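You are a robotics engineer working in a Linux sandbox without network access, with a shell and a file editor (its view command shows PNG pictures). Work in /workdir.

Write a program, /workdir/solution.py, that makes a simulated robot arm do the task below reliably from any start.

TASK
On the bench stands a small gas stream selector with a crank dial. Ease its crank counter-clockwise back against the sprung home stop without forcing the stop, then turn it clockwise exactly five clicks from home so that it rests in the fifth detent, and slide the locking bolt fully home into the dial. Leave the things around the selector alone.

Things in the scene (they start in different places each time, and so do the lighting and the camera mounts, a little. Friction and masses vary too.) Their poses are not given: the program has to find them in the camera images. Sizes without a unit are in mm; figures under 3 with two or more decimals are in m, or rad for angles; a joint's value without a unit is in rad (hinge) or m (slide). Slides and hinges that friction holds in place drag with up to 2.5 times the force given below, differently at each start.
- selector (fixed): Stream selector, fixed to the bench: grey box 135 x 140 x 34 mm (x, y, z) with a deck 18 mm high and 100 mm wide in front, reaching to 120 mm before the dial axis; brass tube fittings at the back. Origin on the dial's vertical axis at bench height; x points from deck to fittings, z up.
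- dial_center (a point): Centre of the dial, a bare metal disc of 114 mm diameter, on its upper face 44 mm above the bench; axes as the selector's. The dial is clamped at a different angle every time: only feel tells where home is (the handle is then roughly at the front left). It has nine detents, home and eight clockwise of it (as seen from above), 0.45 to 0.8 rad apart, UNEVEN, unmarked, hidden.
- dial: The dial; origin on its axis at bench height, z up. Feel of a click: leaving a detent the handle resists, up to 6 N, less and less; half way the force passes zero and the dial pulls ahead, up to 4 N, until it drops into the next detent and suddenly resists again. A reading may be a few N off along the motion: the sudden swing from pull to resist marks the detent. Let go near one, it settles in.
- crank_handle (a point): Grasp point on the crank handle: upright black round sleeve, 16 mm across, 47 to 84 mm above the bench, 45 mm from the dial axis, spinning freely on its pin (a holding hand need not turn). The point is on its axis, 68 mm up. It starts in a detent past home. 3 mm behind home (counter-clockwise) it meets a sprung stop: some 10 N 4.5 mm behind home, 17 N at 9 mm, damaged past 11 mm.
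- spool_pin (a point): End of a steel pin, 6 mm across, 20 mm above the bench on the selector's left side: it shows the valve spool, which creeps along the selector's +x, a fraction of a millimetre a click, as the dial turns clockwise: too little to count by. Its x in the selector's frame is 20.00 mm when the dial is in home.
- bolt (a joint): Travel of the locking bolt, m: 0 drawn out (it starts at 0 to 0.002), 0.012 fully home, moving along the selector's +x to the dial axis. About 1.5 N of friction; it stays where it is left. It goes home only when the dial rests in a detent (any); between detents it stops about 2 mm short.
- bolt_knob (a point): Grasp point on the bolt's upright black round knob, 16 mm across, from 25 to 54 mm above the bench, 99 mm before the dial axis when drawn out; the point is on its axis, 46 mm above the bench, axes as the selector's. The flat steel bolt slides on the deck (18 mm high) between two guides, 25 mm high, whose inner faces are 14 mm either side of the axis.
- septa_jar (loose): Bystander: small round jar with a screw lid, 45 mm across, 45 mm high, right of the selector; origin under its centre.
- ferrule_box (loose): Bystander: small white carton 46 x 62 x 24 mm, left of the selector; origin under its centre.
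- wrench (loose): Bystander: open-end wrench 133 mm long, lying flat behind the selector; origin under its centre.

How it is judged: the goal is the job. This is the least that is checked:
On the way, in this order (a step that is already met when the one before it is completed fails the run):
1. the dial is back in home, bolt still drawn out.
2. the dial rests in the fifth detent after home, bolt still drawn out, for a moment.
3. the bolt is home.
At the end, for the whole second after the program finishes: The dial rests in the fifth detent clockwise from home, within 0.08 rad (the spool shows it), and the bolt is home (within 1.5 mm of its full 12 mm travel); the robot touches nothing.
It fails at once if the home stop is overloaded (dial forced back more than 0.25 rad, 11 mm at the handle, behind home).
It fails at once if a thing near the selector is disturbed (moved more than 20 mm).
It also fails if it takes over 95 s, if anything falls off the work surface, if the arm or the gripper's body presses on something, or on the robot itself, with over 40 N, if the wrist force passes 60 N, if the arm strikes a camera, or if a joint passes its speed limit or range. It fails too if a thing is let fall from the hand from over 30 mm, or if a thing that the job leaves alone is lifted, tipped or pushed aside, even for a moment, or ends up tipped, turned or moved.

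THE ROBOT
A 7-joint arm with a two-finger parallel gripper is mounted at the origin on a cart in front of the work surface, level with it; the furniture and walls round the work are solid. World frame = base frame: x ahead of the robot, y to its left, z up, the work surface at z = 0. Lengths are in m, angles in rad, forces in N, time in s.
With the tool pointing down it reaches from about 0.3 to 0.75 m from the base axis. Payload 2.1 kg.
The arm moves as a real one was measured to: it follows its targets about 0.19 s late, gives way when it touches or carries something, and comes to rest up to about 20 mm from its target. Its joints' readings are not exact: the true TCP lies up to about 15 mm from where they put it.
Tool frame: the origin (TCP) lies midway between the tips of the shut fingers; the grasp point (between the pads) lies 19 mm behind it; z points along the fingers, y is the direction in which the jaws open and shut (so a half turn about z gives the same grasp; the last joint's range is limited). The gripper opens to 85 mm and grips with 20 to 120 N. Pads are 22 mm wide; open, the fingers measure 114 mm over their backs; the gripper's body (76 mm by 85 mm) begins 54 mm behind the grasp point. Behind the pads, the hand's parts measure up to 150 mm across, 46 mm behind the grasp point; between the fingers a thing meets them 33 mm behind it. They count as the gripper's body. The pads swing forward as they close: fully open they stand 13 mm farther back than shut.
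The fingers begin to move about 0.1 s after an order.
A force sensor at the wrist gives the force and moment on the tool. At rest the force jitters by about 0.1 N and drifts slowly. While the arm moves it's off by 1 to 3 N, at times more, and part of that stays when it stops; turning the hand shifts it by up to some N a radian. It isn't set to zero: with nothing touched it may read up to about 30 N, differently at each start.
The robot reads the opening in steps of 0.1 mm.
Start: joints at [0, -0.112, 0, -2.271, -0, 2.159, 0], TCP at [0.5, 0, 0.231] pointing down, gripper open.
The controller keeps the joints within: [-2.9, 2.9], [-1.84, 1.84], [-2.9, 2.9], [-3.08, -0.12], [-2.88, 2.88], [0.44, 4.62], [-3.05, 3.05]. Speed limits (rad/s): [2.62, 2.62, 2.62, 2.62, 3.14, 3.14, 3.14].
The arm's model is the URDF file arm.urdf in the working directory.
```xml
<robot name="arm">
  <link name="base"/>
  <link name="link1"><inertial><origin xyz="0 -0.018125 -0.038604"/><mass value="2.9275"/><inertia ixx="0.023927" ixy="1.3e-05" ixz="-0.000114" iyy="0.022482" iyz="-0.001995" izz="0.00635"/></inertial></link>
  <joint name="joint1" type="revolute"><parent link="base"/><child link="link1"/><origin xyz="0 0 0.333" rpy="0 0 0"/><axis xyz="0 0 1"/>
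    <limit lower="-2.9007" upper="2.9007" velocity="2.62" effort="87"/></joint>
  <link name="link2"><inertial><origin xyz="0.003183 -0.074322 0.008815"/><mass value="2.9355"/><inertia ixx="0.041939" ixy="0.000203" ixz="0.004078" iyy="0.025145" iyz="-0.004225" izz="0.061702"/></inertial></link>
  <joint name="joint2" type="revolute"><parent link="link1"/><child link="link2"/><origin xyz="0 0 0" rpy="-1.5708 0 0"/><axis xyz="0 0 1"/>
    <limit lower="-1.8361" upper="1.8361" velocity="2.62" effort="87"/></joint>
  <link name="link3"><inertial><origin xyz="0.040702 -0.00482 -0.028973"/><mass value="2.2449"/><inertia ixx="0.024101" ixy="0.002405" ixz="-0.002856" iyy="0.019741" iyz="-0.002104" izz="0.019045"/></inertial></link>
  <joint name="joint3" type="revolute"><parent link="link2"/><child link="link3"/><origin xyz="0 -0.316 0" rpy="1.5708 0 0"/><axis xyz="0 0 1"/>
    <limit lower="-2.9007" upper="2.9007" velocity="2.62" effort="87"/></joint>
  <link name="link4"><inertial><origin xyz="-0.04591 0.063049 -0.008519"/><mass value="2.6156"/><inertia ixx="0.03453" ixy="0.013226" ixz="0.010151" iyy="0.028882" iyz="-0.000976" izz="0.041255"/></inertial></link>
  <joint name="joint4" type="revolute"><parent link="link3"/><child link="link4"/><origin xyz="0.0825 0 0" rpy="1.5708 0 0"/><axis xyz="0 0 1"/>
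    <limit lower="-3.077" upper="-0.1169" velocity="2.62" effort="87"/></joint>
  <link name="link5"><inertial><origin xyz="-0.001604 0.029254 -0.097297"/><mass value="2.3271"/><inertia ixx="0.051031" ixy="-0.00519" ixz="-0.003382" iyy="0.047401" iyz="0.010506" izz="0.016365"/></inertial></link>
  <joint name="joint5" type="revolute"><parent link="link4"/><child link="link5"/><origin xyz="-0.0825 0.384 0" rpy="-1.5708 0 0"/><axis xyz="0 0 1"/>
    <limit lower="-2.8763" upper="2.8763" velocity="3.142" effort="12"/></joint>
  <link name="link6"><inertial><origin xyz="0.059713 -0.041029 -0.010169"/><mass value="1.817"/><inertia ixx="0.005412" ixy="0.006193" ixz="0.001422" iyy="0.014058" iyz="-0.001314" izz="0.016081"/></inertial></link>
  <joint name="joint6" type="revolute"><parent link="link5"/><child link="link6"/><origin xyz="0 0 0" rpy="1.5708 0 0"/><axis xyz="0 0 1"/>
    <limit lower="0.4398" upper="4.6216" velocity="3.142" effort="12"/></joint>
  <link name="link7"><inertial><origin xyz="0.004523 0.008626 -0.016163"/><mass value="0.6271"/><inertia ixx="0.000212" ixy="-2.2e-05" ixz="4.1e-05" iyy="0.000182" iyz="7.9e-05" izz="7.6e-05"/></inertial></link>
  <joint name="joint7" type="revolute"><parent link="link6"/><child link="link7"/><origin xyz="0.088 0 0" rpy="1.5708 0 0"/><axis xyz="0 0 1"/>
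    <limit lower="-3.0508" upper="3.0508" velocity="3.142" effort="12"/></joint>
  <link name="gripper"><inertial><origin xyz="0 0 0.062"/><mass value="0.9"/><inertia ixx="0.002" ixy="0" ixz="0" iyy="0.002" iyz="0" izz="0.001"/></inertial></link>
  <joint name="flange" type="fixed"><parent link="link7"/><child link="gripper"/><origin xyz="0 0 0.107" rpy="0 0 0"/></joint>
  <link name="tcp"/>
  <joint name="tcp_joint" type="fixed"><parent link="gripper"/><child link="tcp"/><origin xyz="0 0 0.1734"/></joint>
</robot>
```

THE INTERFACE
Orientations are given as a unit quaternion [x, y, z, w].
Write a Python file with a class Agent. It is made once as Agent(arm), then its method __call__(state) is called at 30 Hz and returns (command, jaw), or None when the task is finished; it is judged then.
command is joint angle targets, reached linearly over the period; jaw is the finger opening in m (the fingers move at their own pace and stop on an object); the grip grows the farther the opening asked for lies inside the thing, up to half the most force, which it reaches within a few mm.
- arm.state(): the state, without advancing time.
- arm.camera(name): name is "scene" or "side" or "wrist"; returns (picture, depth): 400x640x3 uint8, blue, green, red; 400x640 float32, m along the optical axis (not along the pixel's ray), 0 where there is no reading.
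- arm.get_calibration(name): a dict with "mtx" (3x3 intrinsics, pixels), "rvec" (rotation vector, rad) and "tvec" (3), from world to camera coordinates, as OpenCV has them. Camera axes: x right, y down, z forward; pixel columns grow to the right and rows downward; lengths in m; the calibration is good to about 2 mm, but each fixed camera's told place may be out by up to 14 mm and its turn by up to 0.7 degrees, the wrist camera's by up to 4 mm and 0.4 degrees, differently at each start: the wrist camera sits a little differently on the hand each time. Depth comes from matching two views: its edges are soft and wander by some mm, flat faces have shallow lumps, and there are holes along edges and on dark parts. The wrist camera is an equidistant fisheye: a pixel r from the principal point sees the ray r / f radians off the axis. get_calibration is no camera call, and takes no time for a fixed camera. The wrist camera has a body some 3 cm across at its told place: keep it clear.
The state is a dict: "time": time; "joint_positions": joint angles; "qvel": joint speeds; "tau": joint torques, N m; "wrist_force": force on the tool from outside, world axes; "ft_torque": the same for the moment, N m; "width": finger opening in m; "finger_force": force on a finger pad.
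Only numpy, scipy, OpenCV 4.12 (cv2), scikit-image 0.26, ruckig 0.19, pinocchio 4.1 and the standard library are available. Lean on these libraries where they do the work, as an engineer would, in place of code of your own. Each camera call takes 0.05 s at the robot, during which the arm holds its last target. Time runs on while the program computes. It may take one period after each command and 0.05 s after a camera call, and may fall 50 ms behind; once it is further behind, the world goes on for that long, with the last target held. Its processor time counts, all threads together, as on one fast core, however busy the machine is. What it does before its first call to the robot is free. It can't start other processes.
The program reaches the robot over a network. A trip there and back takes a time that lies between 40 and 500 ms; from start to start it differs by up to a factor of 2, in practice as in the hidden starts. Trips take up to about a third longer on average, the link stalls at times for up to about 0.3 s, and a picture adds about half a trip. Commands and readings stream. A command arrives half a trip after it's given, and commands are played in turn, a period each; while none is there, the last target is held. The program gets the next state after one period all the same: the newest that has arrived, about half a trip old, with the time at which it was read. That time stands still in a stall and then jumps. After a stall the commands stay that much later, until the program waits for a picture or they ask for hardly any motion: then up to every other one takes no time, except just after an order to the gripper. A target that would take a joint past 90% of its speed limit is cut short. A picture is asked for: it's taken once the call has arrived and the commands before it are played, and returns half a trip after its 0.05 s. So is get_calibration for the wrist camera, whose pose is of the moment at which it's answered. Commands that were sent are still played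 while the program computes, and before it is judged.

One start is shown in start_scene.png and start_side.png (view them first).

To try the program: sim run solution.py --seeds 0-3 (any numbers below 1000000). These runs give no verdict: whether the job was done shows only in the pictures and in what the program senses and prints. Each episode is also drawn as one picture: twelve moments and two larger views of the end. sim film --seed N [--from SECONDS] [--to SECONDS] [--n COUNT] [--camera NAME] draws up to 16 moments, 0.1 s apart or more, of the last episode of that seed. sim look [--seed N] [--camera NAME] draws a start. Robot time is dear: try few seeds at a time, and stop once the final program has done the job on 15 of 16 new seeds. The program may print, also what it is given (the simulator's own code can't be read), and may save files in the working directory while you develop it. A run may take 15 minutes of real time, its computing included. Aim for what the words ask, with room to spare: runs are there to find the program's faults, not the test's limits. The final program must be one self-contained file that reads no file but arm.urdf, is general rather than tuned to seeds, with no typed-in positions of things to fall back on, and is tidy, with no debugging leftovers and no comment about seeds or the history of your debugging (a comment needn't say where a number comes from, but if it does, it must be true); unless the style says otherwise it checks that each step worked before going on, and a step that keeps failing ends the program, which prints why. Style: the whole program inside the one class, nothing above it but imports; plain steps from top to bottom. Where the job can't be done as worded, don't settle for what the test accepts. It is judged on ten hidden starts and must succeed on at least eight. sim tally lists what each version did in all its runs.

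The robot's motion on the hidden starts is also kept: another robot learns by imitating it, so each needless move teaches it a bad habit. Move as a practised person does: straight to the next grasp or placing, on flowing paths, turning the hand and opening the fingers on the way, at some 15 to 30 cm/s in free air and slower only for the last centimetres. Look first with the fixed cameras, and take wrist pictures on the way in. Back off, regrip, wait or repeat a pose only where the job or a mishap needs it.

View /workdir/start_scene.png

View /workdir/start_side.png

```bash
cd /workdir; ls -la; sim --help; sim run --help; sim film --help; sim look --help; nproc; which python python3
```

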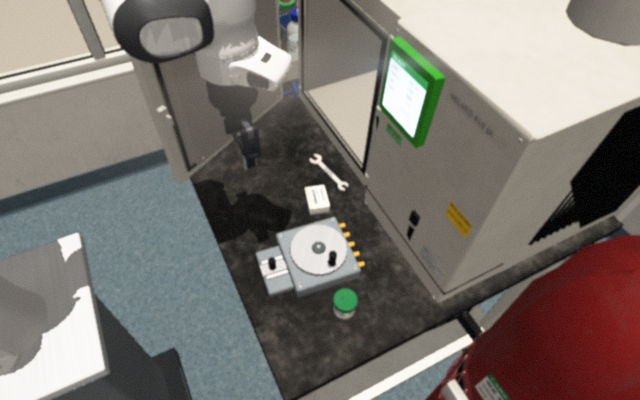

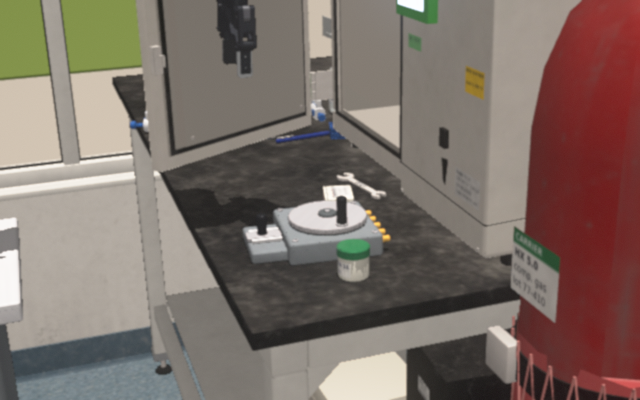

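```text
total 728
drwxr-xr-x  3 agent agent   4096 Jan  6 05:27 .
drwxr-xr-x 23 root  root    4096 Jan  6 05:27 ..
-rw-r--r--  1 agent agent   3548 Jan  1  1970 arm.urdf
drwxr-xr-x  2 agent agent   4096 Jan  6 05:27 pics
-rw-r--r--  1 agent agent 424783 Jan  1  1970 start_scene.png
-rw-r--r--  1 agent agent 299312 Jan  1  1970 start_side.png
usage: sim [-h] {run,look,film,tally} ...

positional arguments:
  {run,look,film,tally}

options:
  -h, --help            show this help message and exit
usage: sim run [-h] [--seeds SEEDS] [--film] program

positional arguments:
  program

options:
  -h, --help     show this help message and exit
  --seeds SEEDS
  --film
usage: sim film [-h] [--seed SEED] [--from START] [--to STOP] [--n N]
                [--camera CAMERA]

options:
  -h, --help       show this help message and exit
  --seed SEED
  --from START
  --to STOP
  --n N
  --camera CAMERA
usage: sim look [-h] [--seed SEED] [--camera CAMERA]

options:
  -h, --help       show this help message and exit
  --seed SEED
  --camera CAMERA
4
/bin/python
/bin/python3
```

```bash
cd /workdir; mkdir -p data; cat > cap.py <<'E'
import numpy as np, pickle, time, os
class Agent:
    def __init__(s, arm):
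        s.arm=arm
    def __call__(s, st):
        d={'st':st}
        print(st)
        for n in ('scene','side','wrist'):
            t=s.arm.state()['time']
            d[n]=s.arm.camera(n); d[n+'_cal']=s.arm.get_calibration(n)
            print(n,t,s.arm.state()['time'],d[n+'_cal'])
        k=len(os.listdir('data'))
        pickle.dump(d,open('data/cap%d_%d.pkl'%(k,os.getpid()),'wb'))
        return None
E
sim run cap.py --seeds 0-5; ls data pics; python -c "import cv2,pinocchio,ruckig,matplotlib"
```

```text
seed 0: ran (1.86 s)
  peaks (forces smoothed over 0.04 s; joint_speed as a share of its limit): {'wrist_N': 0.02, 'joint_speed': 0.0}
  printed:
    {'time': 0.0, 'joint_positions': array([-3.01433013e-06, -1.09799662e-01,  6.06048768e-06, -2.27028832e+00,
           -3.83656366e-08,  2.15930063e+00,  5.77705387e-06]), 'qvel': array([-0.00105966, -0.00057004, -0.00067815,  0.00011191,  0.00061282,
            0.00172132,  0.00014831]), 'tau': array([-7.99959646e-03, -2.70144662e+01, -1.20172634e-01,  2.28774851e+01,
            6.62794425e-01,  2.39769016e+00, -2.39013585e-02]), 'wrist_force': array([ 2.98257555,  5.56919862, -9.31798961]), 'ft_torque': array([ 0.0931993 , -0.08502321, -0.02380157]), 'finger_force': 0.0, 'width': 0.085386}
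    scene 0.0 0.1167 {'mtx': array([[426.65440724,   0.        , 311.58652439],
           [  0.        , 426.65440724, 197.87365126],
           [  0.        ,   0.        ,   1.        ]]), 'rvec': array([ 2.45040802, -0.60084825,  0.15914197]), 'tvec': array([-0.54311146,  0.21245595,  0.79355139])}
    side 0.1167 0.2667 {'mtx': array([[881.20270358,   0.        , 315.63204016],
           [  0.        , 881.20270358, 193.46549595],
           [  0.        ,   0.        ,   1.        ]]), 'rvec': array([ 1.87228185, -0.33705434,  0.20145943]), 'tvec': array([-0.57337283,  0.12287109,  1.21442835])}
    wrist 0.2667 0.5167 {'mtx': array([[309.70691629,   0.        , 320.69255315],
           [  0.        , 309.70691629, 199.6454106 ],
           [  0.        ,   0.        ,   1.        ]]), 'rvec': array([-2.07107824, -2.07169008, -0.29273259]), 'tvec': array([ 4.73592423e-04, -5.16154239e-01,  2.39384500e-01])}
seed 1: ran (1.71 s)
  peaks (forces smoothed over 0.04 s; joint_speed as a share of its limit): {'wrist_N': 0.02, 'joint_speed': 0.0}
  printed:
    {'time': 0.0, 'joint_positions': array([ 7.12813126e-07, -1.09796246e-01,  8.62655242e-07, -2.27029203e+00,
            1.01450653e-06,  2.15931049e+00, -1.58991696e-06]), 'qvel': array([-0.00090898, -0.00018737,  0.00128773,  0.00100331,  0.00074216,
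            0.00093918,  0.00044351]), 'tau': array([-6.73952738e-03, -2.70050900e+01, -1.15665195e-01,  2.28886463e+01,
            6.71146546e-01,  2.40129124e+00, -2.40481632e-02]), 'wrist_force': array([ 0.78422699, -5.42571849, -2.40591127]), 'ft_torque': array([-0.01346776,  0.02189847, -0.07898499]), 'finger_force': 0.0, 'width': 0.085386}
    scene 0.0 0.1083 {'mtx': array([[426.65440724,   0.        , 311.58652439],
           [  0.        , 426.65440724, 197.87365126],
           [  0.        ,   0.        ,   1.        ]]), 'rvec': array([ 2.4436788 , -0.59721179,  0.19390299]), 'tvec': array([-0.57088801,  0.23546213,  0.75818131])}
    side 0.1083 0.2167 {'mtx': array([[881.20270358,   0.        , 315.63204016],
           [  0.        , 881.20270358, 193.46549595],
           [  0.        ,   0.        ,   1.        ]]), 'rvec': array([ 1.91290307, -0.32310563,  0.20503654]), 'tvec': array([-0.58550906,  0.09322436,  1.21989158])}
    wrist 0.2167 0.3917 {'mtx': array([[309.70691629,   0.        , 320.69255315],
           [  0.        , 309.70691629, 199.6454106 ],
           [  0.        ,   0.        ,   1.        ]]), 'rvec': array([-2.0710786 , -2.07168972, -0.29273282]), 'tvec': array([ 4.75249646e-04, -5.16153557e-01,  2.39382474e-01])}
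seed 2: ran (1.79 s)
  peaks (forces smoothed over 0.04 s; joint_speed as a share of its limit): {'wrist_N': 0.02, 'joint_speed': 0.0}
  printed:
    {'time': 0.0, 'joint_positions': array([ 5.72954127e-06, -1.09796119e-01,  3.25980297e-06, -2.27028867e+00,
           -3.04053590e-06,  2.15931348e+00,  8.94000976e-07]), 'qvel': array([ 0.00061307,  0.00022374,  0.00079271, -0.00063929,  0.00061496,
            0.00041342,  0.000125  ]), 'tau': array([-8.16874508e-03, -2.70136962e+01, -1.29678534e-01,  2.28773828e+01,
            6.65363111e-01,  2.39832650e+00, -3.40431045e-02]), 'wrist_force': array([-0.22445953, -1.97180294, -8.02743436]), 'ft_torque': array([ 0.14036864, -0.00571975, -0.00454267]), 'finger_force': 0.0, 'width': 0.085386}
    scene 0.0 0.1083 {'mtx': array([[426.65440724,   0.        , 311.58652439],
           [  0.        , 426.65440724, 197.87365126],
           [  0.        ,   0.        ,   1.        ]]), 'rvec': array([ 2.46019449, -0.58020792,  0.18711892]), 'tvec': array([-0.55083898,  0.20100341,  0.78448734])}
    side 0.1083 0.25 {'mtx': array([[881.20270358,   0.        , 315.63204016],
           [  0.        , 881.20270358, 193.46549595],
           [  0.        ,   0.        ,   1.        ]]), 'rvec': array([ 1.87053529, -0.31429284,  0.20681394]), 'tvec': array([-0.58817103,  0.14331814,  1.21365114])}
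    wrist 0.25 0.4667 {'mtx': array([[309.70691629,   0.        , 320.69255315],
           [  0.        , 309.70691629, 199.6454106 ],
           [  0.        ,   0.        ,   1.        ]]), 'rvec': array([-2.07107863, -2.07168948, -0.29273295]), 'tvec': array([ 4.78436581e-04, -5.16151232e-01,  2.39380096e-01])}
seed 3: ran (1.79 s)
  peaks (forces smoothed over 0.04 s; joint_speed as a share of its limit): {'wrist_N': 0.02, 'joint_speed': 0.0}
  printed:
    {'time': 0.0, 'joint_positions': array([ 2.11465724e-06, -1.09796789e-01, -4.62845513e-07, -2.27028909e+00,
            6.03084590e-06,  2.15930852e+00,  2.06927529e-06]), 'qvel': array([ 7.52123978e-05,  4.27105934e-04, -2.81294098e-05, -3.99376765e-04,
            1.15753929e-04, -4.69901830e-04, -9.37273562e-06]), 'tau': array([ 1.35045114e-03, -2.70096923e+01, -1.24783370e-01,  2.28688201e+01,
            6.65119349e-01,  2.40376863e+00, -2.20913288e-02]), 'wrist_force': array([2.66409352, 0.07153382, 0.4094371 ]), 'ft_torque': array([-0.00316726, -0.04259375, -0.00291796]), 'finger_force': 0.0, 'width': 0.085386}
    scene 0.0 0.1083 {'mtx': array([[426.65440724,   0.        , 311.58652439],
           [  0.        , 426.65440724, 197.87365126],
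           [  0.        ,   0.        ,   1.        ]]), 'rvec': array([ 2.46760128, -0.51156101,  0.19349039]), 'tvec': array([-0.55620081,  0.19664858,  0.78350683])}
    side 0.1083 0.2583 {'mtx': array([[881.20270358,   0.        , 315.63204016],
           [  0.        , 881.20270358, 193.46549595],
           [  0.        ,   0.        ,   1.        ]]), 'rvec': array([ 1.90612369, -0.29140223,  0.24943784]), 'tvec': array([-0.59015106,  0.07908121,  1.21239249])}
    wrist 0.2583 0.4667 {'mtx': array([[309.70691629,   0.        , 320.69255315],
           [  0.        , 309.70691629, 199.6454106 ],
           [  0.        ,   0.        ,   1.        ]]), 'rvec': array([-2.07107823, -2.07168978, -0.29273315]), 'tvec': array([ 4.74949203e-04, -5.16152953e-01,  2.39383487e-01])}
seed 4: ran (1.72 s)
  peaks (forces smoothed over 0.04 s; joint_speed as a share of its limit): {'wrist_N': 0.02, 'joint_speed': 0.0}
  printed:
    {'time': 0.0, 'joint_positions': array([ 1.59117167e-06, -1.09796089e-01,  2.20732130e-06, -2.27028610e+00,
            1.79198697e-06,  2.15930827e+00, -6.01883636e-06]), 'qvel': array([-3.27172881e-04, -6.00869379e-04, -2.97833645e-04,  3.54921212e-04,
            5.10944219e-04, -4.93566686e-05, -1.20443450e-05]), 'tau': array([-4.80396497e-03, -2.70212844e+01, -1.28209705e-01,  2.28791023e+01,
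            6.60854040e-01,  2.41066996e+00, -3.63144662e-02]), 'wrist_force': array([-6.7236018 , -0.63716619, -1.99078286]), 'ft_torque': array([ 0.0067192 ,  0.17448981, -0.02038112]), 'finger_force': 0.0, 'width': 0.085386}
    scene 0.0 0.0917 {'mtx': array([[426.65440724,   0.        , 311.58652439],
           [  0.        , 426.65440724, 197.87365126],
           [  0.        ,   0.        ,   1.        ]]), 'rvec': array([ 2.48855634, -0.59876136,  0.18058389]), 'tvec': array([-0.55811866,  0.21597932,  0.79238624])}
    side 0.0917 0.2083 {'mtx': array([[881.20270358,   0.        , 315.63204016],
           [  0.        , 881.20270358, 193.46549595],
           [  0.        ,   0.        ,   1.        ]]), 'rvec': array([ 1.89101331, -0.3029305 ,  0.2374841 ]), 'tvec': array([-0.59319493,  0.10933648,  1.21480136])}
    wrist 0.2083 0.3917 {'mtx': array([[309.70691629,   0.        , 320.69255315],
           [  0.        , 309.70691629, 199.6454106 ],
           [  0.        ,   0.        ,   1.        ]]), 'rvec': array([-2.0710786 , -2.07168975, -0.29273283]), 'tvec': array([ 4.74853523e-04, -5.16154347e-01,  2.39382216e-01])}
seed 5: ran (1.78 s)
  peaks (forces smoothed over 0.04 s; joint_speed as a share of its limit): {'wrist_N': 0.02, 'joint_speed': 0.0}
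  printed:
    {'time': 0.0, 'joint_positions': array([ 2.39544254e-06, -1.09800041e-01,  1.23818352e-06, -2.27029477e+00,
            2.50001715e-06,  2.15930359e+00, -7.14770492e-06]), 'qvel': array([-5.34652297e-04, -1.05667721e-03,  4.88550358e-04,  9.58455505e-05,
            5.69941749e-04, -1.14252549e-03, -6.09457453e-04]), 'tau': array([-8.93212724e-04, -2.70235617e+01, -1.19616351e-01,  2.28645043e+01,
            6.59162099e-01,  2.39599796e+00, -2.00751095e-02]), 'wrist_force': array([ 1.20647829, -6.52577249, -1.30055274]), 'ft_torque': array([-0.43948863, -0.10156685,  0.12364651]), 'finger_force': 0.0, 'width': 0.085386}
    scene 0.0 0.1083 {'mtx': array([[426.65440724,   0.        , 311.58652439],
           [  0.        , 426.65440724, 197.87365126],
           [  0.        ,   0.        ,   1.        ]]), 'rvec': array([ 2.42886523, -0.63451708,  0.19844168]), 'tvec': array([-0.55922907,  0.26227932,  0.74865253])}
    side 0.1083 0.2417 {'mtx': array([[881.20270358,   0.        , 315.63204016],
           [  0.        , 881.20270358, 193.46549595],
           [  0.        ,   0.        ,   1.        ]]), 'rvec': array([ 1.87834862, -0.29877952,  0.18650424]), 'tvec': array([-0.56432874,  0.12517709,  1.23519653])}
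    wrist 0.2417 0.4583 {'mtx': array([[309.70691629,   0.        , 320.69255315],
           [  0.        , 309.70691629, 199.6454106 ],
           [  0.        ,   0.        ,   1.        ]]), 'rvec': array([-2.07107845, -2.07168977, -0.29273273]), 'tvec': array([ 4.77583866e-04, -5.16151393e-01,  2.39381475e-01])}
6 run
data:
cap0_921.pkl
cap1_916.pkl
cap2_919.pkl
cap3_917.pkl
cap4_957.pkl
cap5_954.pkl

pics:
Traceback (most recent call last):
  File "<string>", line 1, in <module>
    import cv2,pinocchio,ruckig,matplotlib
ModuleNotFoundError: No module named 'matplotlib'
```

```bash
cd /workdir; cat > v.py <<'E'
import pickle,glob,cv2,numpy as np
fs=sorted(glob.glob('data/cap*'))
rows=[]
for f in fs:
    d=pickle.load(open(f,'rb'))
    rows.append(np.hstack([d[n][0] for n in ('scene','side','wrist')]))
cv2.imwrite('a.png',np.vstack(rows[:3]));cv2.imwrite('b.png',np.vstack(rows[3:]))
d=pickle.load(open(fs[0],'rb'))
o=[]
for n in ('scene','side','wrist'):
    c=d[n+'_cal'];R=cv2.Rodrigues(c['rvec'])[0];print(n,-R.T@c['tvec'],R)
    z=d[n][1];K=c['mtx'];v,u=np.mgrid[:400,:640];x=(u-K[0,2])/K[0,0];y=(v-K[1,2])/K[1,1]
    if n=='wrist':
        r=np.hypot(x,y)+1e-9;s=np.tan(np.minimum(r,1.5))/r;x=x*s;y=y*s
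    P=(np.dstack([x*z,y*z,z])-c['tvec'])@R
    h=cv2.applyColorMap(np.clip((P[...,2]+.02)/.12*255,0,255).astype('u1'),cv2.COLORMAP_TURBO);h[z==0]=0
    o.append(h)
cv2.imwrite('c.png',np.hstack(o))
E
python v.py
```

View /workdir/a.png

View /workdir/b.png

View /workdir/c.png

```text
scene [ 0.37301358 -0.49690911  0.75885121] [[ 0.91490367 -0.4032155   0.01919726]
 [-0.31498985 -0.74284303 -0.59073313]
 [ 0.2524533   0.53441697 -0.8066386 ]]
side [ 0.18791769 -1.2371929   0.5083978 ] [[ 0.94687769 -0.31998532  0.03212526]
 [-0.08109965 -0.33425487 -0.93898697]
 [ 0.31120007  0.88650046 -0.34244918]]
wrist [ 0.42976    -0.00046601  0.37286013] [[-3.48541995e-04  9.99999868e-01  3.77766708e-04]
 [ 9.60953926e-01  2.30401635e-04  2.76708329e-01]
 [ 2.76708205e-01  4.59460875e-04 -9.60953879e-01]]
```

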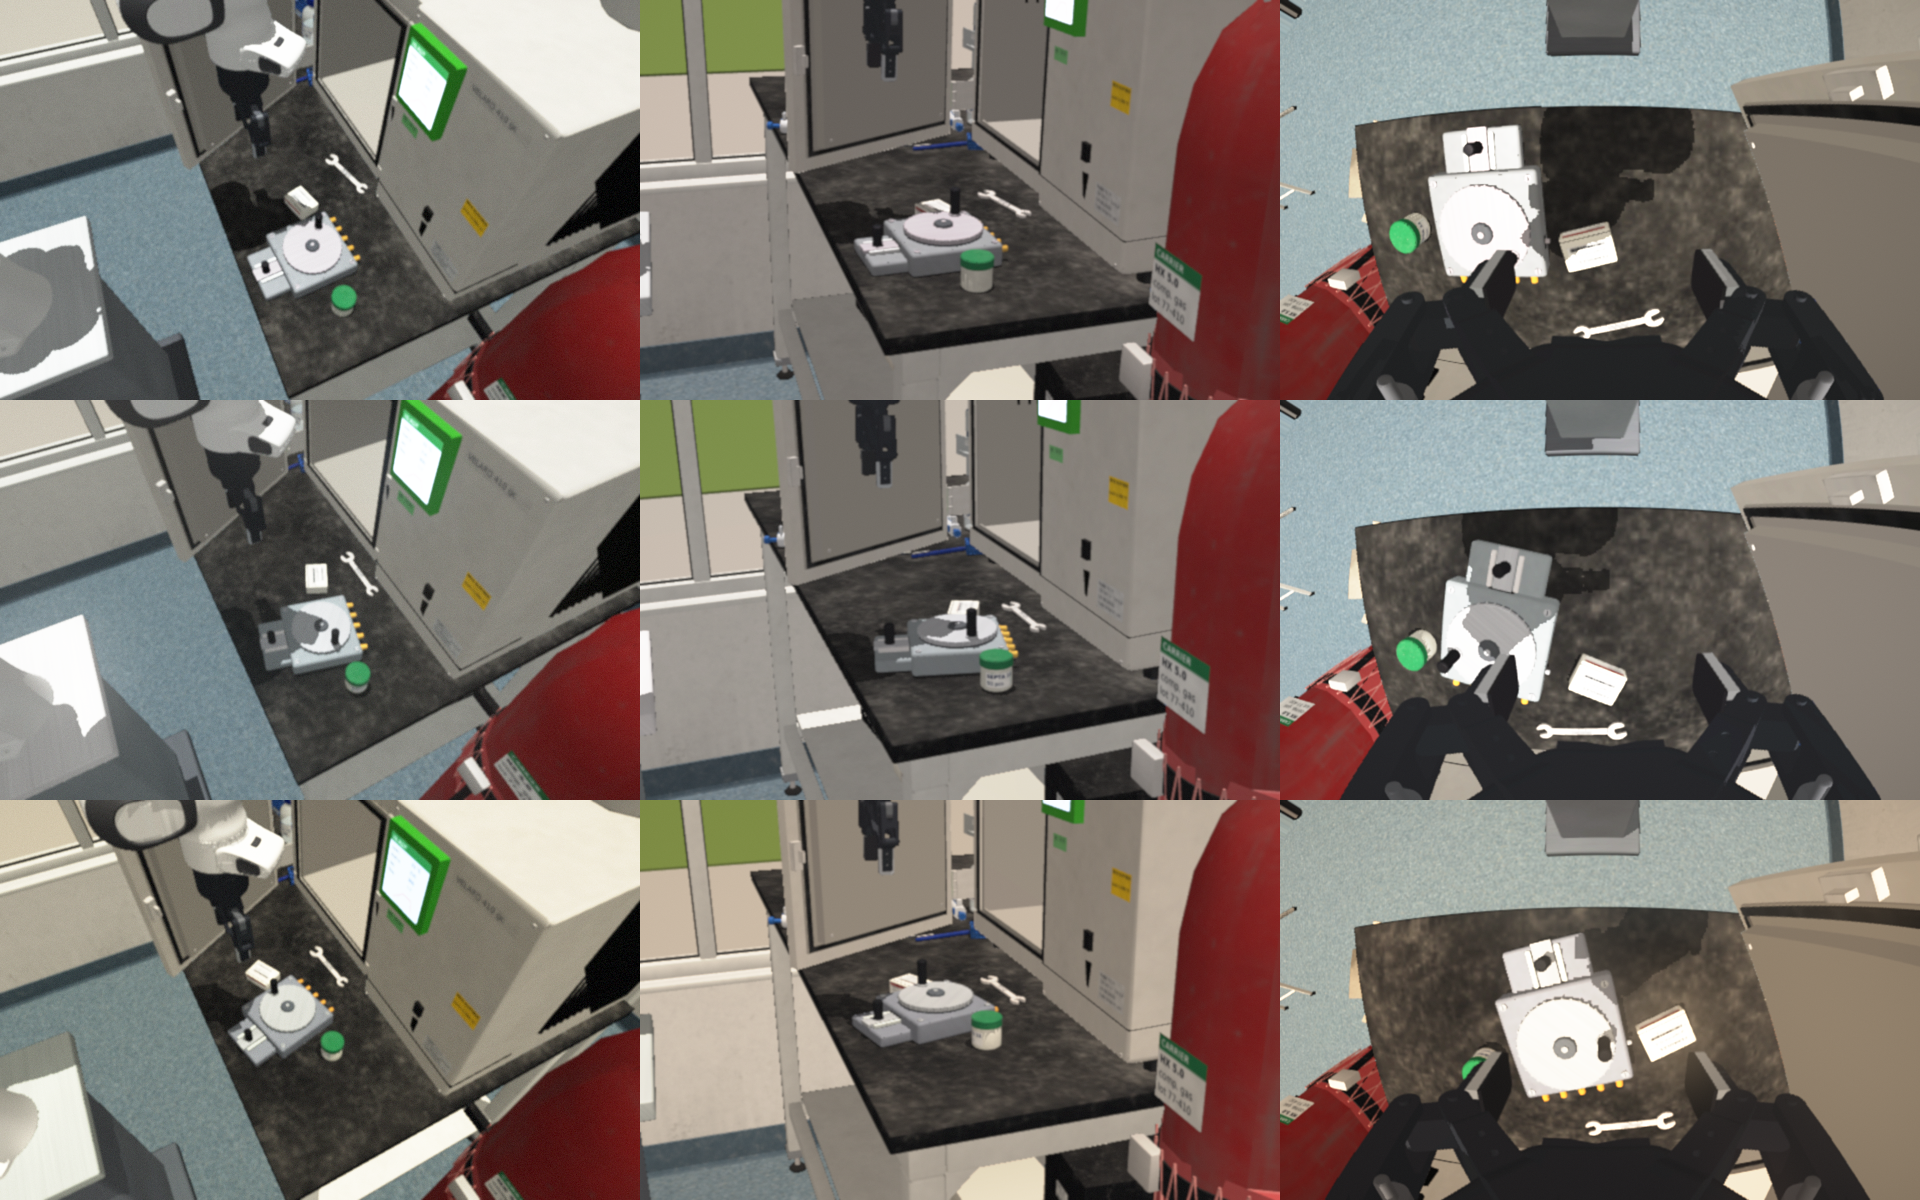

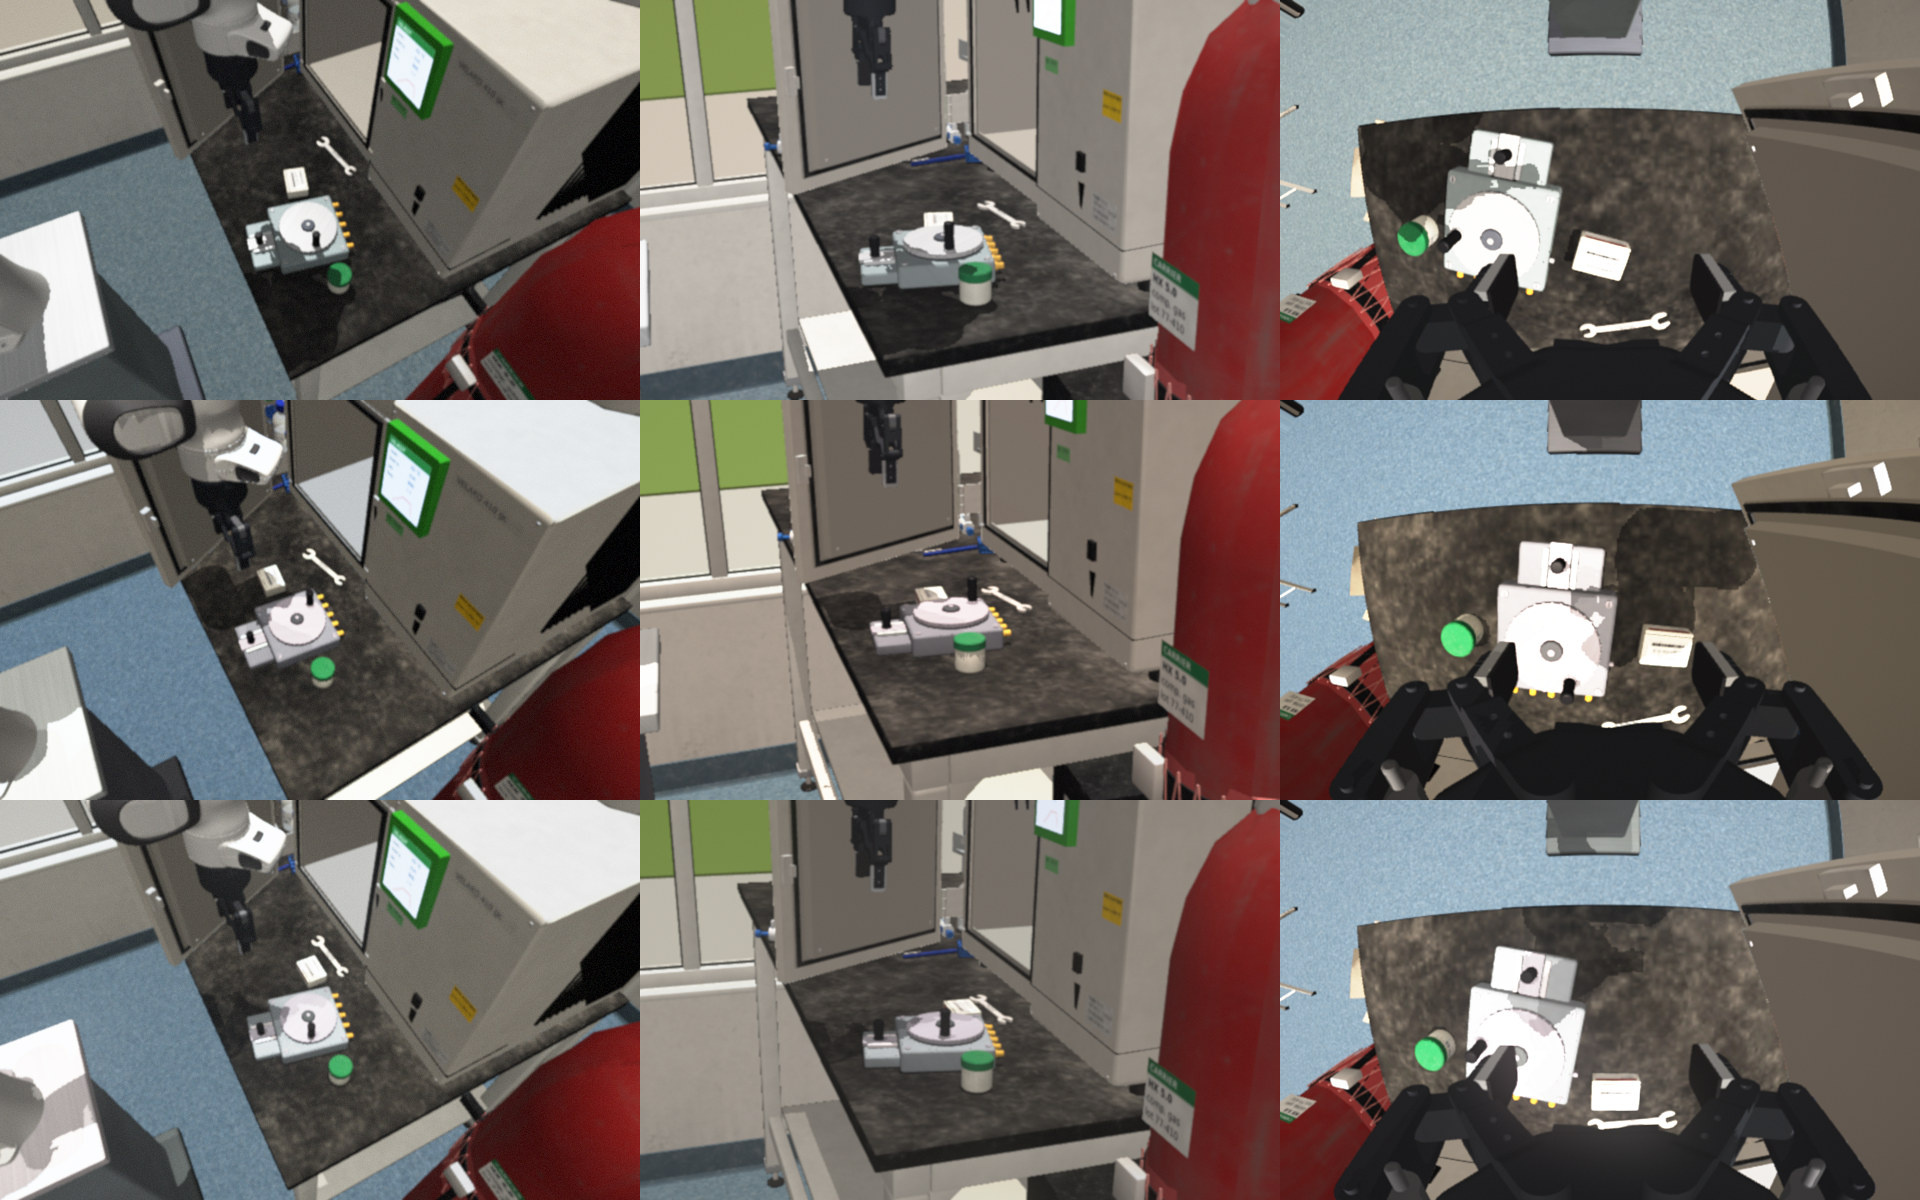

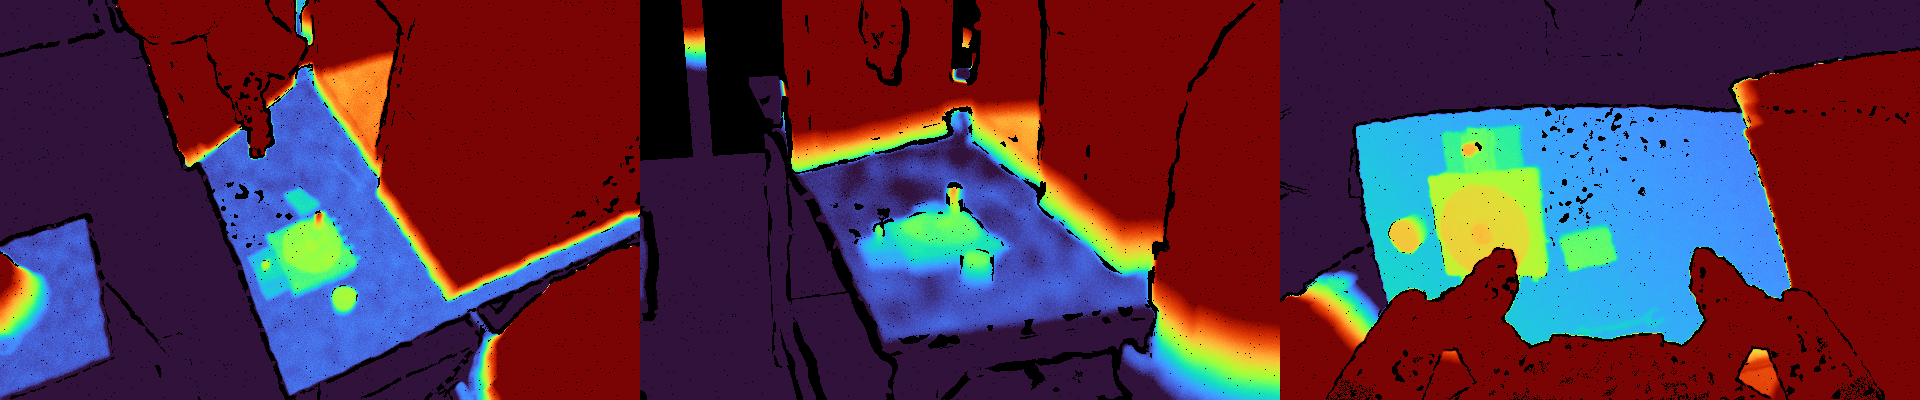

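```bash
cd /workdir; cat > v2.py <<'E'
import pickle,glob,cv2,numpy as np
def cloud(d,n):
    c=d[n+'_cal'];R=cv2.Rodrigues(c['rvec'])[0]
    z=d[n][1];K=c['mtx'];v,u=np.mgrid[:400,:640];x=(u-K[0,2])/K[0,0];y=(v-K[1,2])/K[1,1]
    if n=='wrist':
        r=np.hypot(x,y)+1e-9;s=np.tan(np.minimum(r,1.5))/r;x=x*s;y=y*s
    P=(np.dstack([x*z,y*z,z])-c['tvec'])@R
    return P[z>0],d[n][0][z>0]
if __name__=='__main__':
  rows=[]
  for f in sorted(glob.glob('data/cap*'))[:4]:
    d=pickle.load(open(f,'rb'));o=[]
    for n in ('scene','side','wrist'):
        P,C=cloud(d,n)
        m=(P[:,0]>.3)&(P[:,0]<.75)&(abs(P[:,1]+.1)<.25)&(P[:,2]<.12)&(P[:,2]>-.04);P=P[m];C=C[m]
        A=np.c_[P[:,:2]-[.5,-.1],np.ones(len(P))];w=abs(P[:,2]-np.percentile(P[:,2],30))<.015
        for t in(.008,.005,.004,.003):
            p=np.linalg.lstsq(A[w],P[w,2],rcond=None)[0];w=abs(A@p-P[:,2])<t
        print(f,n,p.round(4))
        h=P[:,2]-A@p;i=np.argsort(h)
        im=np.zeros((450,500,3),'u1');im2=im.copy()
        r=((.75-P[i,0])*1000).astype(int).clip(0,448);c=((.15-P[i,1])*1000).astype(int).clip(0,498)
        for a in(0,1):
          for b in(0,1):
            im[r+a,c+b]=cv2.applyColorMap(np.clip((h[i]+.01)/.1*255,0,255).astype('u1'),cv2.COLORMAP_TURBO)[:,0];im2[r+a,c+b]=C[i]
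        o.append(im)
    rows.append(np.hstack(o+[im2]))
  cv2.imwrite('a.png',np.vstack(rows))
E
python v2.py
```

View /workdir/a.png

```text
data/cap0_921.pkl scene [ 0.0042 -0.0041 -0.0056]
data/cap0_921.pkl side [ 0.0073 -0.0101 -0.0119]
data/cap0_921.pkl wrist [ 0.0217 -0.022   0.0074]
data/cap1_916.pkl scene [-0.0055  0.0103  0.0103]
data/cap1_916.pkl side [-0.0109  0.0072 -0.0049]
data/cap1_916.pkl wrist [ 0.0217 -0.0244  0.0081]
data/cap2_919.pkl scene [ 0.0031  0.0073 -0.0055]
data/cap2_919.pkl side [-0.0071  0.0039 -0.0081]
data/cap2_919.pkl wrist [ 0.0219 -0.0201  0.0089]
data/cap3_917.pkl scene [ 0.0012  0.0112 -0.0045]
data/cap3_917.pkl side [0.0082 0.006  0.007 ]
data/cap3_917.pkl wrist [ 0.02   -0.0159  0.0065]
```

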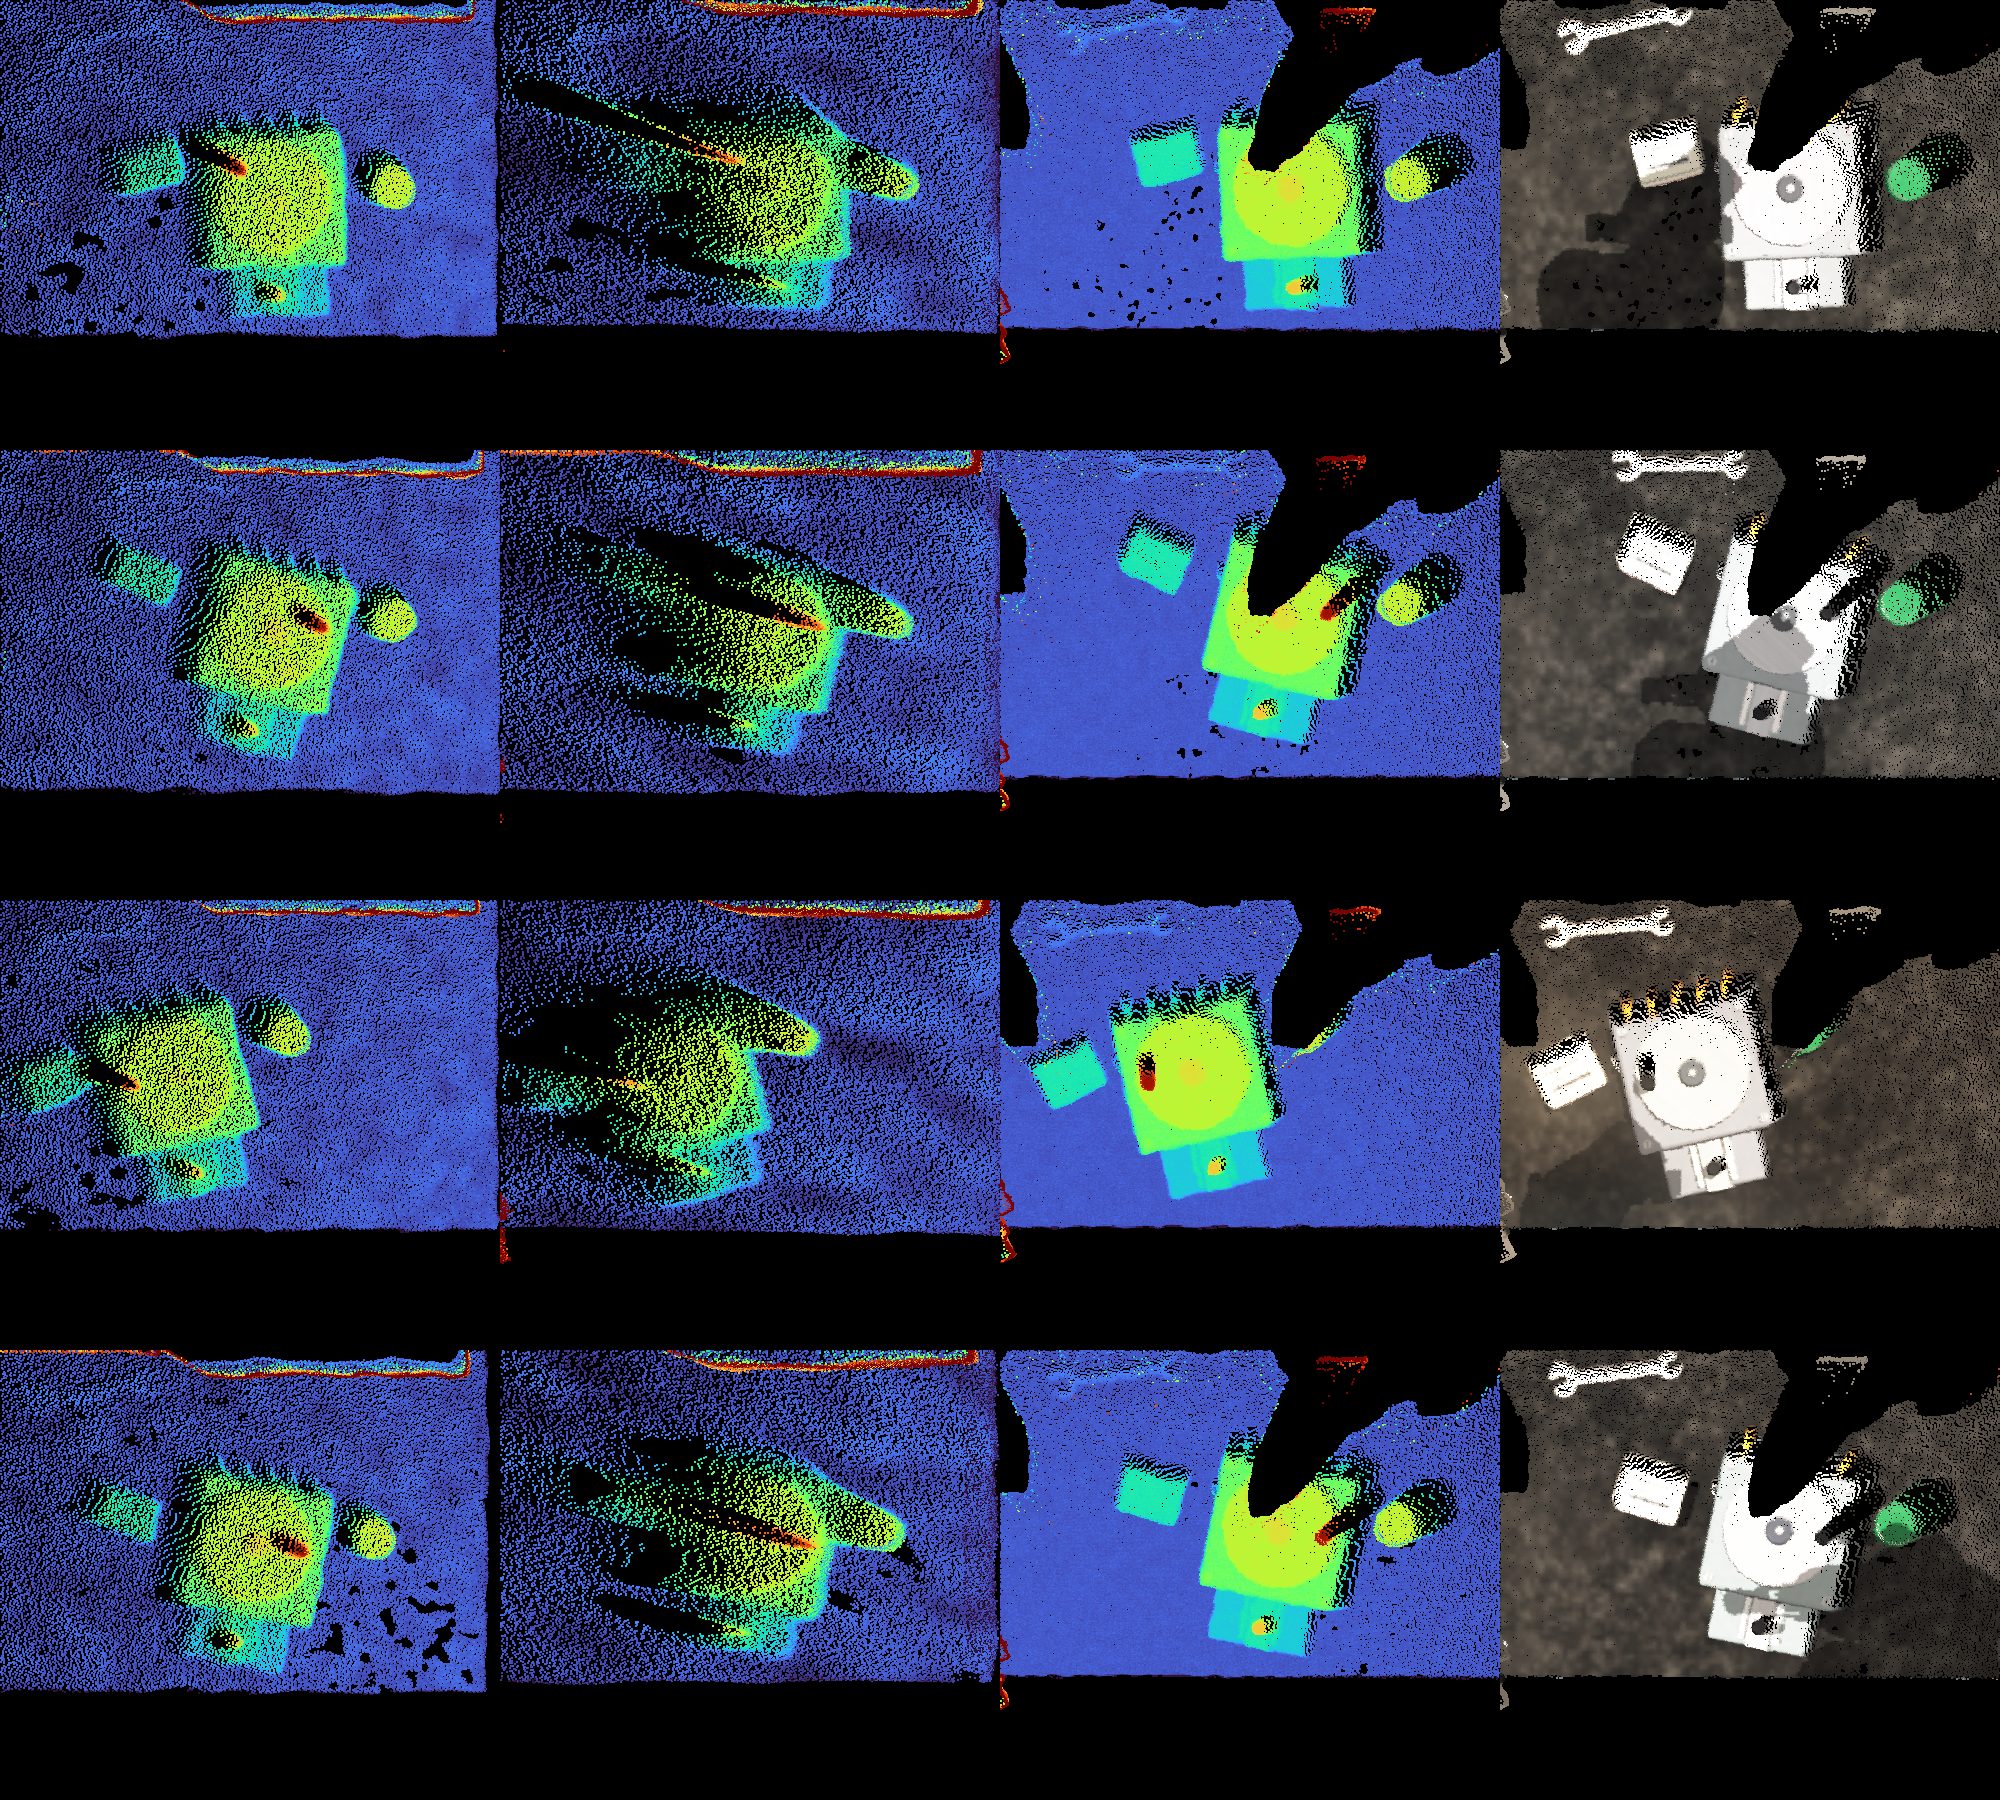

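```bash
cd /workdir; cat > base.py <<'E'
import cv2
import numpy as np
import pinocchio as pin
from scipy.optimize import least_squares
from scipy.spatial.transform import Rotation
from scipy.special import expit


class Base:
    DT = 1 / 30
    CRANK = 0.045

    def __init__(self, arm):
        self.arm = arm
        self.model = pin.buildModelFromUrdf("arm.urdf")
        self.data = self.model.createData()
        self.tcp = self.model.getFrameId("tcp")
        self.steps = self.run()

    def __call__(self, state):
        self.state = state
        return next(self.steps, None)

    def cloud(self, name, img=None, cal=None):
        picture, depth = img
        K = cal["mtx"]
        v, u = np.nonzero(depth)
        ray = np.c_[(u - K[0, 2]) / K[0, 0], (v - K[1, 2]) / K[1, 1]]
        if name == "wrist":
            angle = np.linalg.norm(ray, axis=1, keepdims=True).clip(1e-6, 1.5)
            ray *= np.tan(angle) / angle
        points = np.c_[ray, np.ones(len(ray))] * depth[v, u, None]
        points = (points - cal["tvec"]) @ cv2.Rodrigues(cal["rvec"])[0]
        reach = np.hypot(points[:, 0], points[:, 1])
        keep = (reach > 0.3) & (reach < 0.8) & (points[:, 0] > 0) & (abs(points[:, 2] - 0.04) < 0.08)
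        return points[keep], picture[v[keep], u[keep]].max(axis=1)

    def bench_frame(self, points):
        points = points[::7]
        counts, edges = np.histogram(points[:, 2], np.arange(-0.03, 0.031, 0.005))
        plane = np.array([0, 0, edges[counts.argmax()] + 0.0025])
        A = np.c_[points[:, :2], np.ones(len(points))]
        for band in (0.012, 0.008, 0.005, 0.004, 0.003):
            on = abs(A @ plane - points[:, 2]) < band
            plane = np.linalg.lstsq(A[on], points[on, 2], rcond=None)[0]
        tilt = Rotation.align_vectors([[-plane[0], -plane[1], 1]], [[0, 0, 1]])[0]
        return pin.SE3(tilt.as_matrix(), np.array([0, 0, plane[2]]))

    @staticmethod
    def into(frame, points):
        return (points - frame.translation) @ frame.rotation

    @staticmethod
    def planar(x, y, yaw):
        return pin.SE3(pin.rpy.rpyToMatrix(0, 0, yaw), np.array([x, y, 0.0]))

    @staticmethod
    def relief(x, y, soft):
        box = expit(np.minimum(np.minimum(x + 0.070, 0.065 - x), 0.070 - abs(y)) / soft)
        deck = expit(np.minimum(np.minimum(x + 0.120, -x), 0.050 - abs(y)) / soft)
        dial = expit((0.057 - np.hypot(x, y)) / soft)
        return 0.034 * box + 0.018 * deck * (1 - box) + 0.010 * dial

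    def search(self, points):
        cell, half = 0.005, 28
        corner = points[:, :2].min(axis=0) - half * cell
        ij = np.round((points[:, :2] - corner) / cell).astype(int)
        heights = np.zeros(ij.max(axis=0) + half, np.float32)
        np.maximum.at(heights, tuple(ij.T), points[:, 2])
        x, y = np.mgrid[-half:half + 1, -half:half + 1] * cell
        best = (-np.inf,)
        for yaw in np.arange(-1.5, 1.51, 0.15):
            c, s = np.cos(yaw), np.sin(yaw)
            shape = self.relief(c * x + s * y, c * y - s * x, 0.002).astype(np.float32)
            score = cv2.matchTemplate(heights, shape, cv2.TM_CCOEFF_NORMED)
            at = np.unravel_index(score.argmax(), score.shape)
            best = max(best, (score.max(), *(corner + (np.array(at) + half) * cell), yaw))
        return self.planar(*best[1:]), best[0]

    def refine(self, points, frame):
        local = self.into(frame, points)
        local = local[(abs(local[:, 0] + 0.04) < 0.1) & (abs(local[:, 1]) < 0.09) & (local[:, 2] < 0.05)]
        local = local[::1 + len(local) // 5000]

        def misfit(p, soft):
            x, y, z = self.into(self.planar(*p[:3]), local).T
            return self.relief(x, y, soft) - z

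        p = np.zeros(3)
        for soft, scale in ((0.004, 0.008), (0.0012, 0.003)):
            fit = least_squares(misfit, p, args=(soft,), loss="soft_l1", f_scale=scale, x_scale=[1, 1, 10], xtol=1e-3, ftol=1e-4, max_nfev=15)
            p = fit.x
        return frame * self.planar(*p), np.mean(abs(fit.fun) < 0.005)

    def fk(self, q):
        pin.framesForwardKinematics(self.model, self.data, np.asarray(q))
        return self.data.oMf[self.tcp].copy()

    def ik(self, pose, q):
        q = q.copy()
        for _ in range(3):
            now = self.fk(q)
            err = np.r_[pose.translation - now.translation, pin.log3(pose.rotation @ now.rotation.T)]
            J = pin.computeFrameJacobian(self.model, self.data, q, self.tcp, pin.LOCAL_WORLD_ALIGNED)
            q += J.T @ np.linalg.solve(J @ J.T + 1e-6 * np.eye(6), err)
        return q
E
cat > t1.py <<'E'
from base import *
import pickle,glob,time
Base.run=lambda s:None
b=Base(None);np.set_printoptions(precision=4,suppress=True)
for f in sorted(glob.glob('data/cap*')):
    d=pickle.load(open(f,'rb'))
    for n in ('scene','side','wrist'):
        t=time.process_time()
        P,C=b.cloud(n,d[n],d[n+'_cal']);B=b.bench_frame(P);t1=time.process_time();F,sc=b.search(b.into(B,P));t2=time.process_time();F,q=b.refine(P,B*F);t3=time.process_time()
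        L=b.into(F,P);r=np.hypot(L[:,0],L[:,1]);h=L[(abs(r-.045)<.02)&(L[:,2]>.06)&(L[:,2]<.09)];k=L[(np.hypot(L[:,0]+.098,L[:,1])<.016)&(L[:,2]>.045)]
        h2=np.median(h,0) if len(h) else np.zeros(3)
        print(f[5:9],n,F.translation,pin.rpy.matrixToRpy(F.rotation),round(sc,2),round(q,2),len(h),h2,np.arctan2(h2[1],h2[0]).round(2),len(k),k.mean(0) if len(k) else 0,np.array([t1-t,t2-t1,t3-t2]).round(2))
E
OMP_NUM_THREADS=1 python t1.py
```

```text
cap0 scene [ 0.5536 -0.1236 -0.0053] [-0.0043 -0.0039  0.035 ] 0.86 0.86 76 [0.0286 0.0319 0.0723] 0.84 33 [-0.0982 -0.0033  0.0498] [0.02 0.02 0.02]
cap0 side [ 0.5602 -0.1227 -0.0112] [-0.0112 -0.0061  0.0404] 0.78 0.7 63 [0.0317 0.0415 0.0684] 0.92 16 [-0.0933  0.0023  0.0466] [0.02 0.02 0.02]
cap0 wrist [ 0.5971  0.4477 -0.0026] [-0.0061 -0.03   -0.5999] 1.0 nan 0 [0. 0. 0.] 0.0 0 0 [0.03 0.02 0.  ]
cap1 scene [0.6997 0.5232 0.0157] [ 0.0083  0.0073 -0.3   ] 1.0 nan 0 [0. 0. 0.] 0.0 0 0 [0.02 0.02 0.  ]
cap1 side [ 0.58    0.6269 -0.0009] [0.0126 0.0033 0.75  ] 1.0 nan 0 [0. 0. 0.] 0.0 0 0 [0.02 0.02 0.  ]
cap1 wrist [ 0.5843 -0.1349  0.0107] [-0.0186 -0.0265 -0.239 ] 0.68 0.91 244 [ 0.0119 -0.0393  0.0767] -1.28 139 [-0.0991  0.0019  0.0518] [0.03 0.02 0.02]
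cap2 scene [ 0.6283  0.5312 -0.0008] [ 0.0056 -0.0052  0.3   ] 1.0 nan 0 [0. 0. 0.] 0.0 0 0 [0.02 0.02 0.  ]
cap2 side [ 0.6156  0.5927 -0.0098] [-0.0026  0.0082 -0.3   ] 1.0 nan 0 [0. 0. 0.] 0.0 0 0 [0.02 0.02 0.  ]
cap2 wrist [0.7337 0.5638 0.0005] [-0.0046 -0.029  -0.5999] 1.0 nan 0 [0. 0. 0.] 0.0 0 0 [0.03 0.02 0.  ]
cap3 scene [ 0.5541 -0.1042 -0.0044] [ 0.0115  0.0011 -0.1904] 0.87 0.85 89 [ 0.0032 -0.0474  0.0728] -1.5 31 [-0.0959 -0.0011  0.0495] [0.02 0.02 0.01]
cap3 side [0.5938 0.579  0.0118] [ 0.0094 -0.0034 -0.6   ] 1.0 nan 0 [0. 0. 0.] 0.0 0 0 [0.02 0.02 0.  ]
cap3 wrist [ 0.5714 -0.13    0.0083] [-0.0116 -0.0224 -0.2032] 0.74 0.9 229 [ 0.0005 -0.0411  0.0795] -1.56 139 [-0.1005  0.0017  0.052 ] [0.03 0.02 0.02]
cap4 scene [0.5469 0.5469 0.0003] [-0.0032  0.0037  0.3   ] 1.0 nan 0 [0. 0. 0.] 0.0 0 0 [0.02 0.02 0.  ]
cap4 side [ 0.5703 -0.0462  0.0099] [ 0.0075 -0.0051 -0.1323] 0.79 0.72 2 [0.0383 0.0393 0.0764] 0.8 3 [-0.1003  0.0027  0.0465] [0.02 0.02 0.01]
cap4 wrist [ 0.5854 -0.0583  0.0039] [-0.016  -0.0212 -0.1074] 0.72 0.91 283 [0.034  0.0227 0.0769] 0.59 141 [-0.0996  0.      0.0527] [0.03 0.02 0.02]
cap5 scene [ 0.5735 -0.0861  0.0039] [-0.0013  0.0056 -0.2067] 0.86 0.85 104 [-0.0067 -0.0474  0.0774] -1.71 29 [-0.1006 -0.0018  0.0492] [0.02 0.02 0.01]
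cap5 side [ 0.5805 -0.0957 -0.0011] [ 0.0072  0.0028 -0.2347] 0.75 0.7 83 [-0.011  -0.0448  0.0679] -1.81 12 [-0.1055  0.0011  0.0463] [0.02 0.02 0.01]
cap5 wrist [ 0.5534  0.5016 -0.0071] [-0.0277 -0.0112  0.4502] 1.0 nan 0 [0. 0. 0.] 0.0 0 0 [0.02 0.03 0.  ]
numpy/_core/fromnumeric.py:3860: RuntimeWarning: Mean of empty slice.
  return _methods._mean(a, axis=axis, dtype=dtype,
numpy/_core/_methods.py:144: RuntimeWarning: invalid value encountered in scalar divide
  ret = ret.dtype.type(ret / rcount)
```

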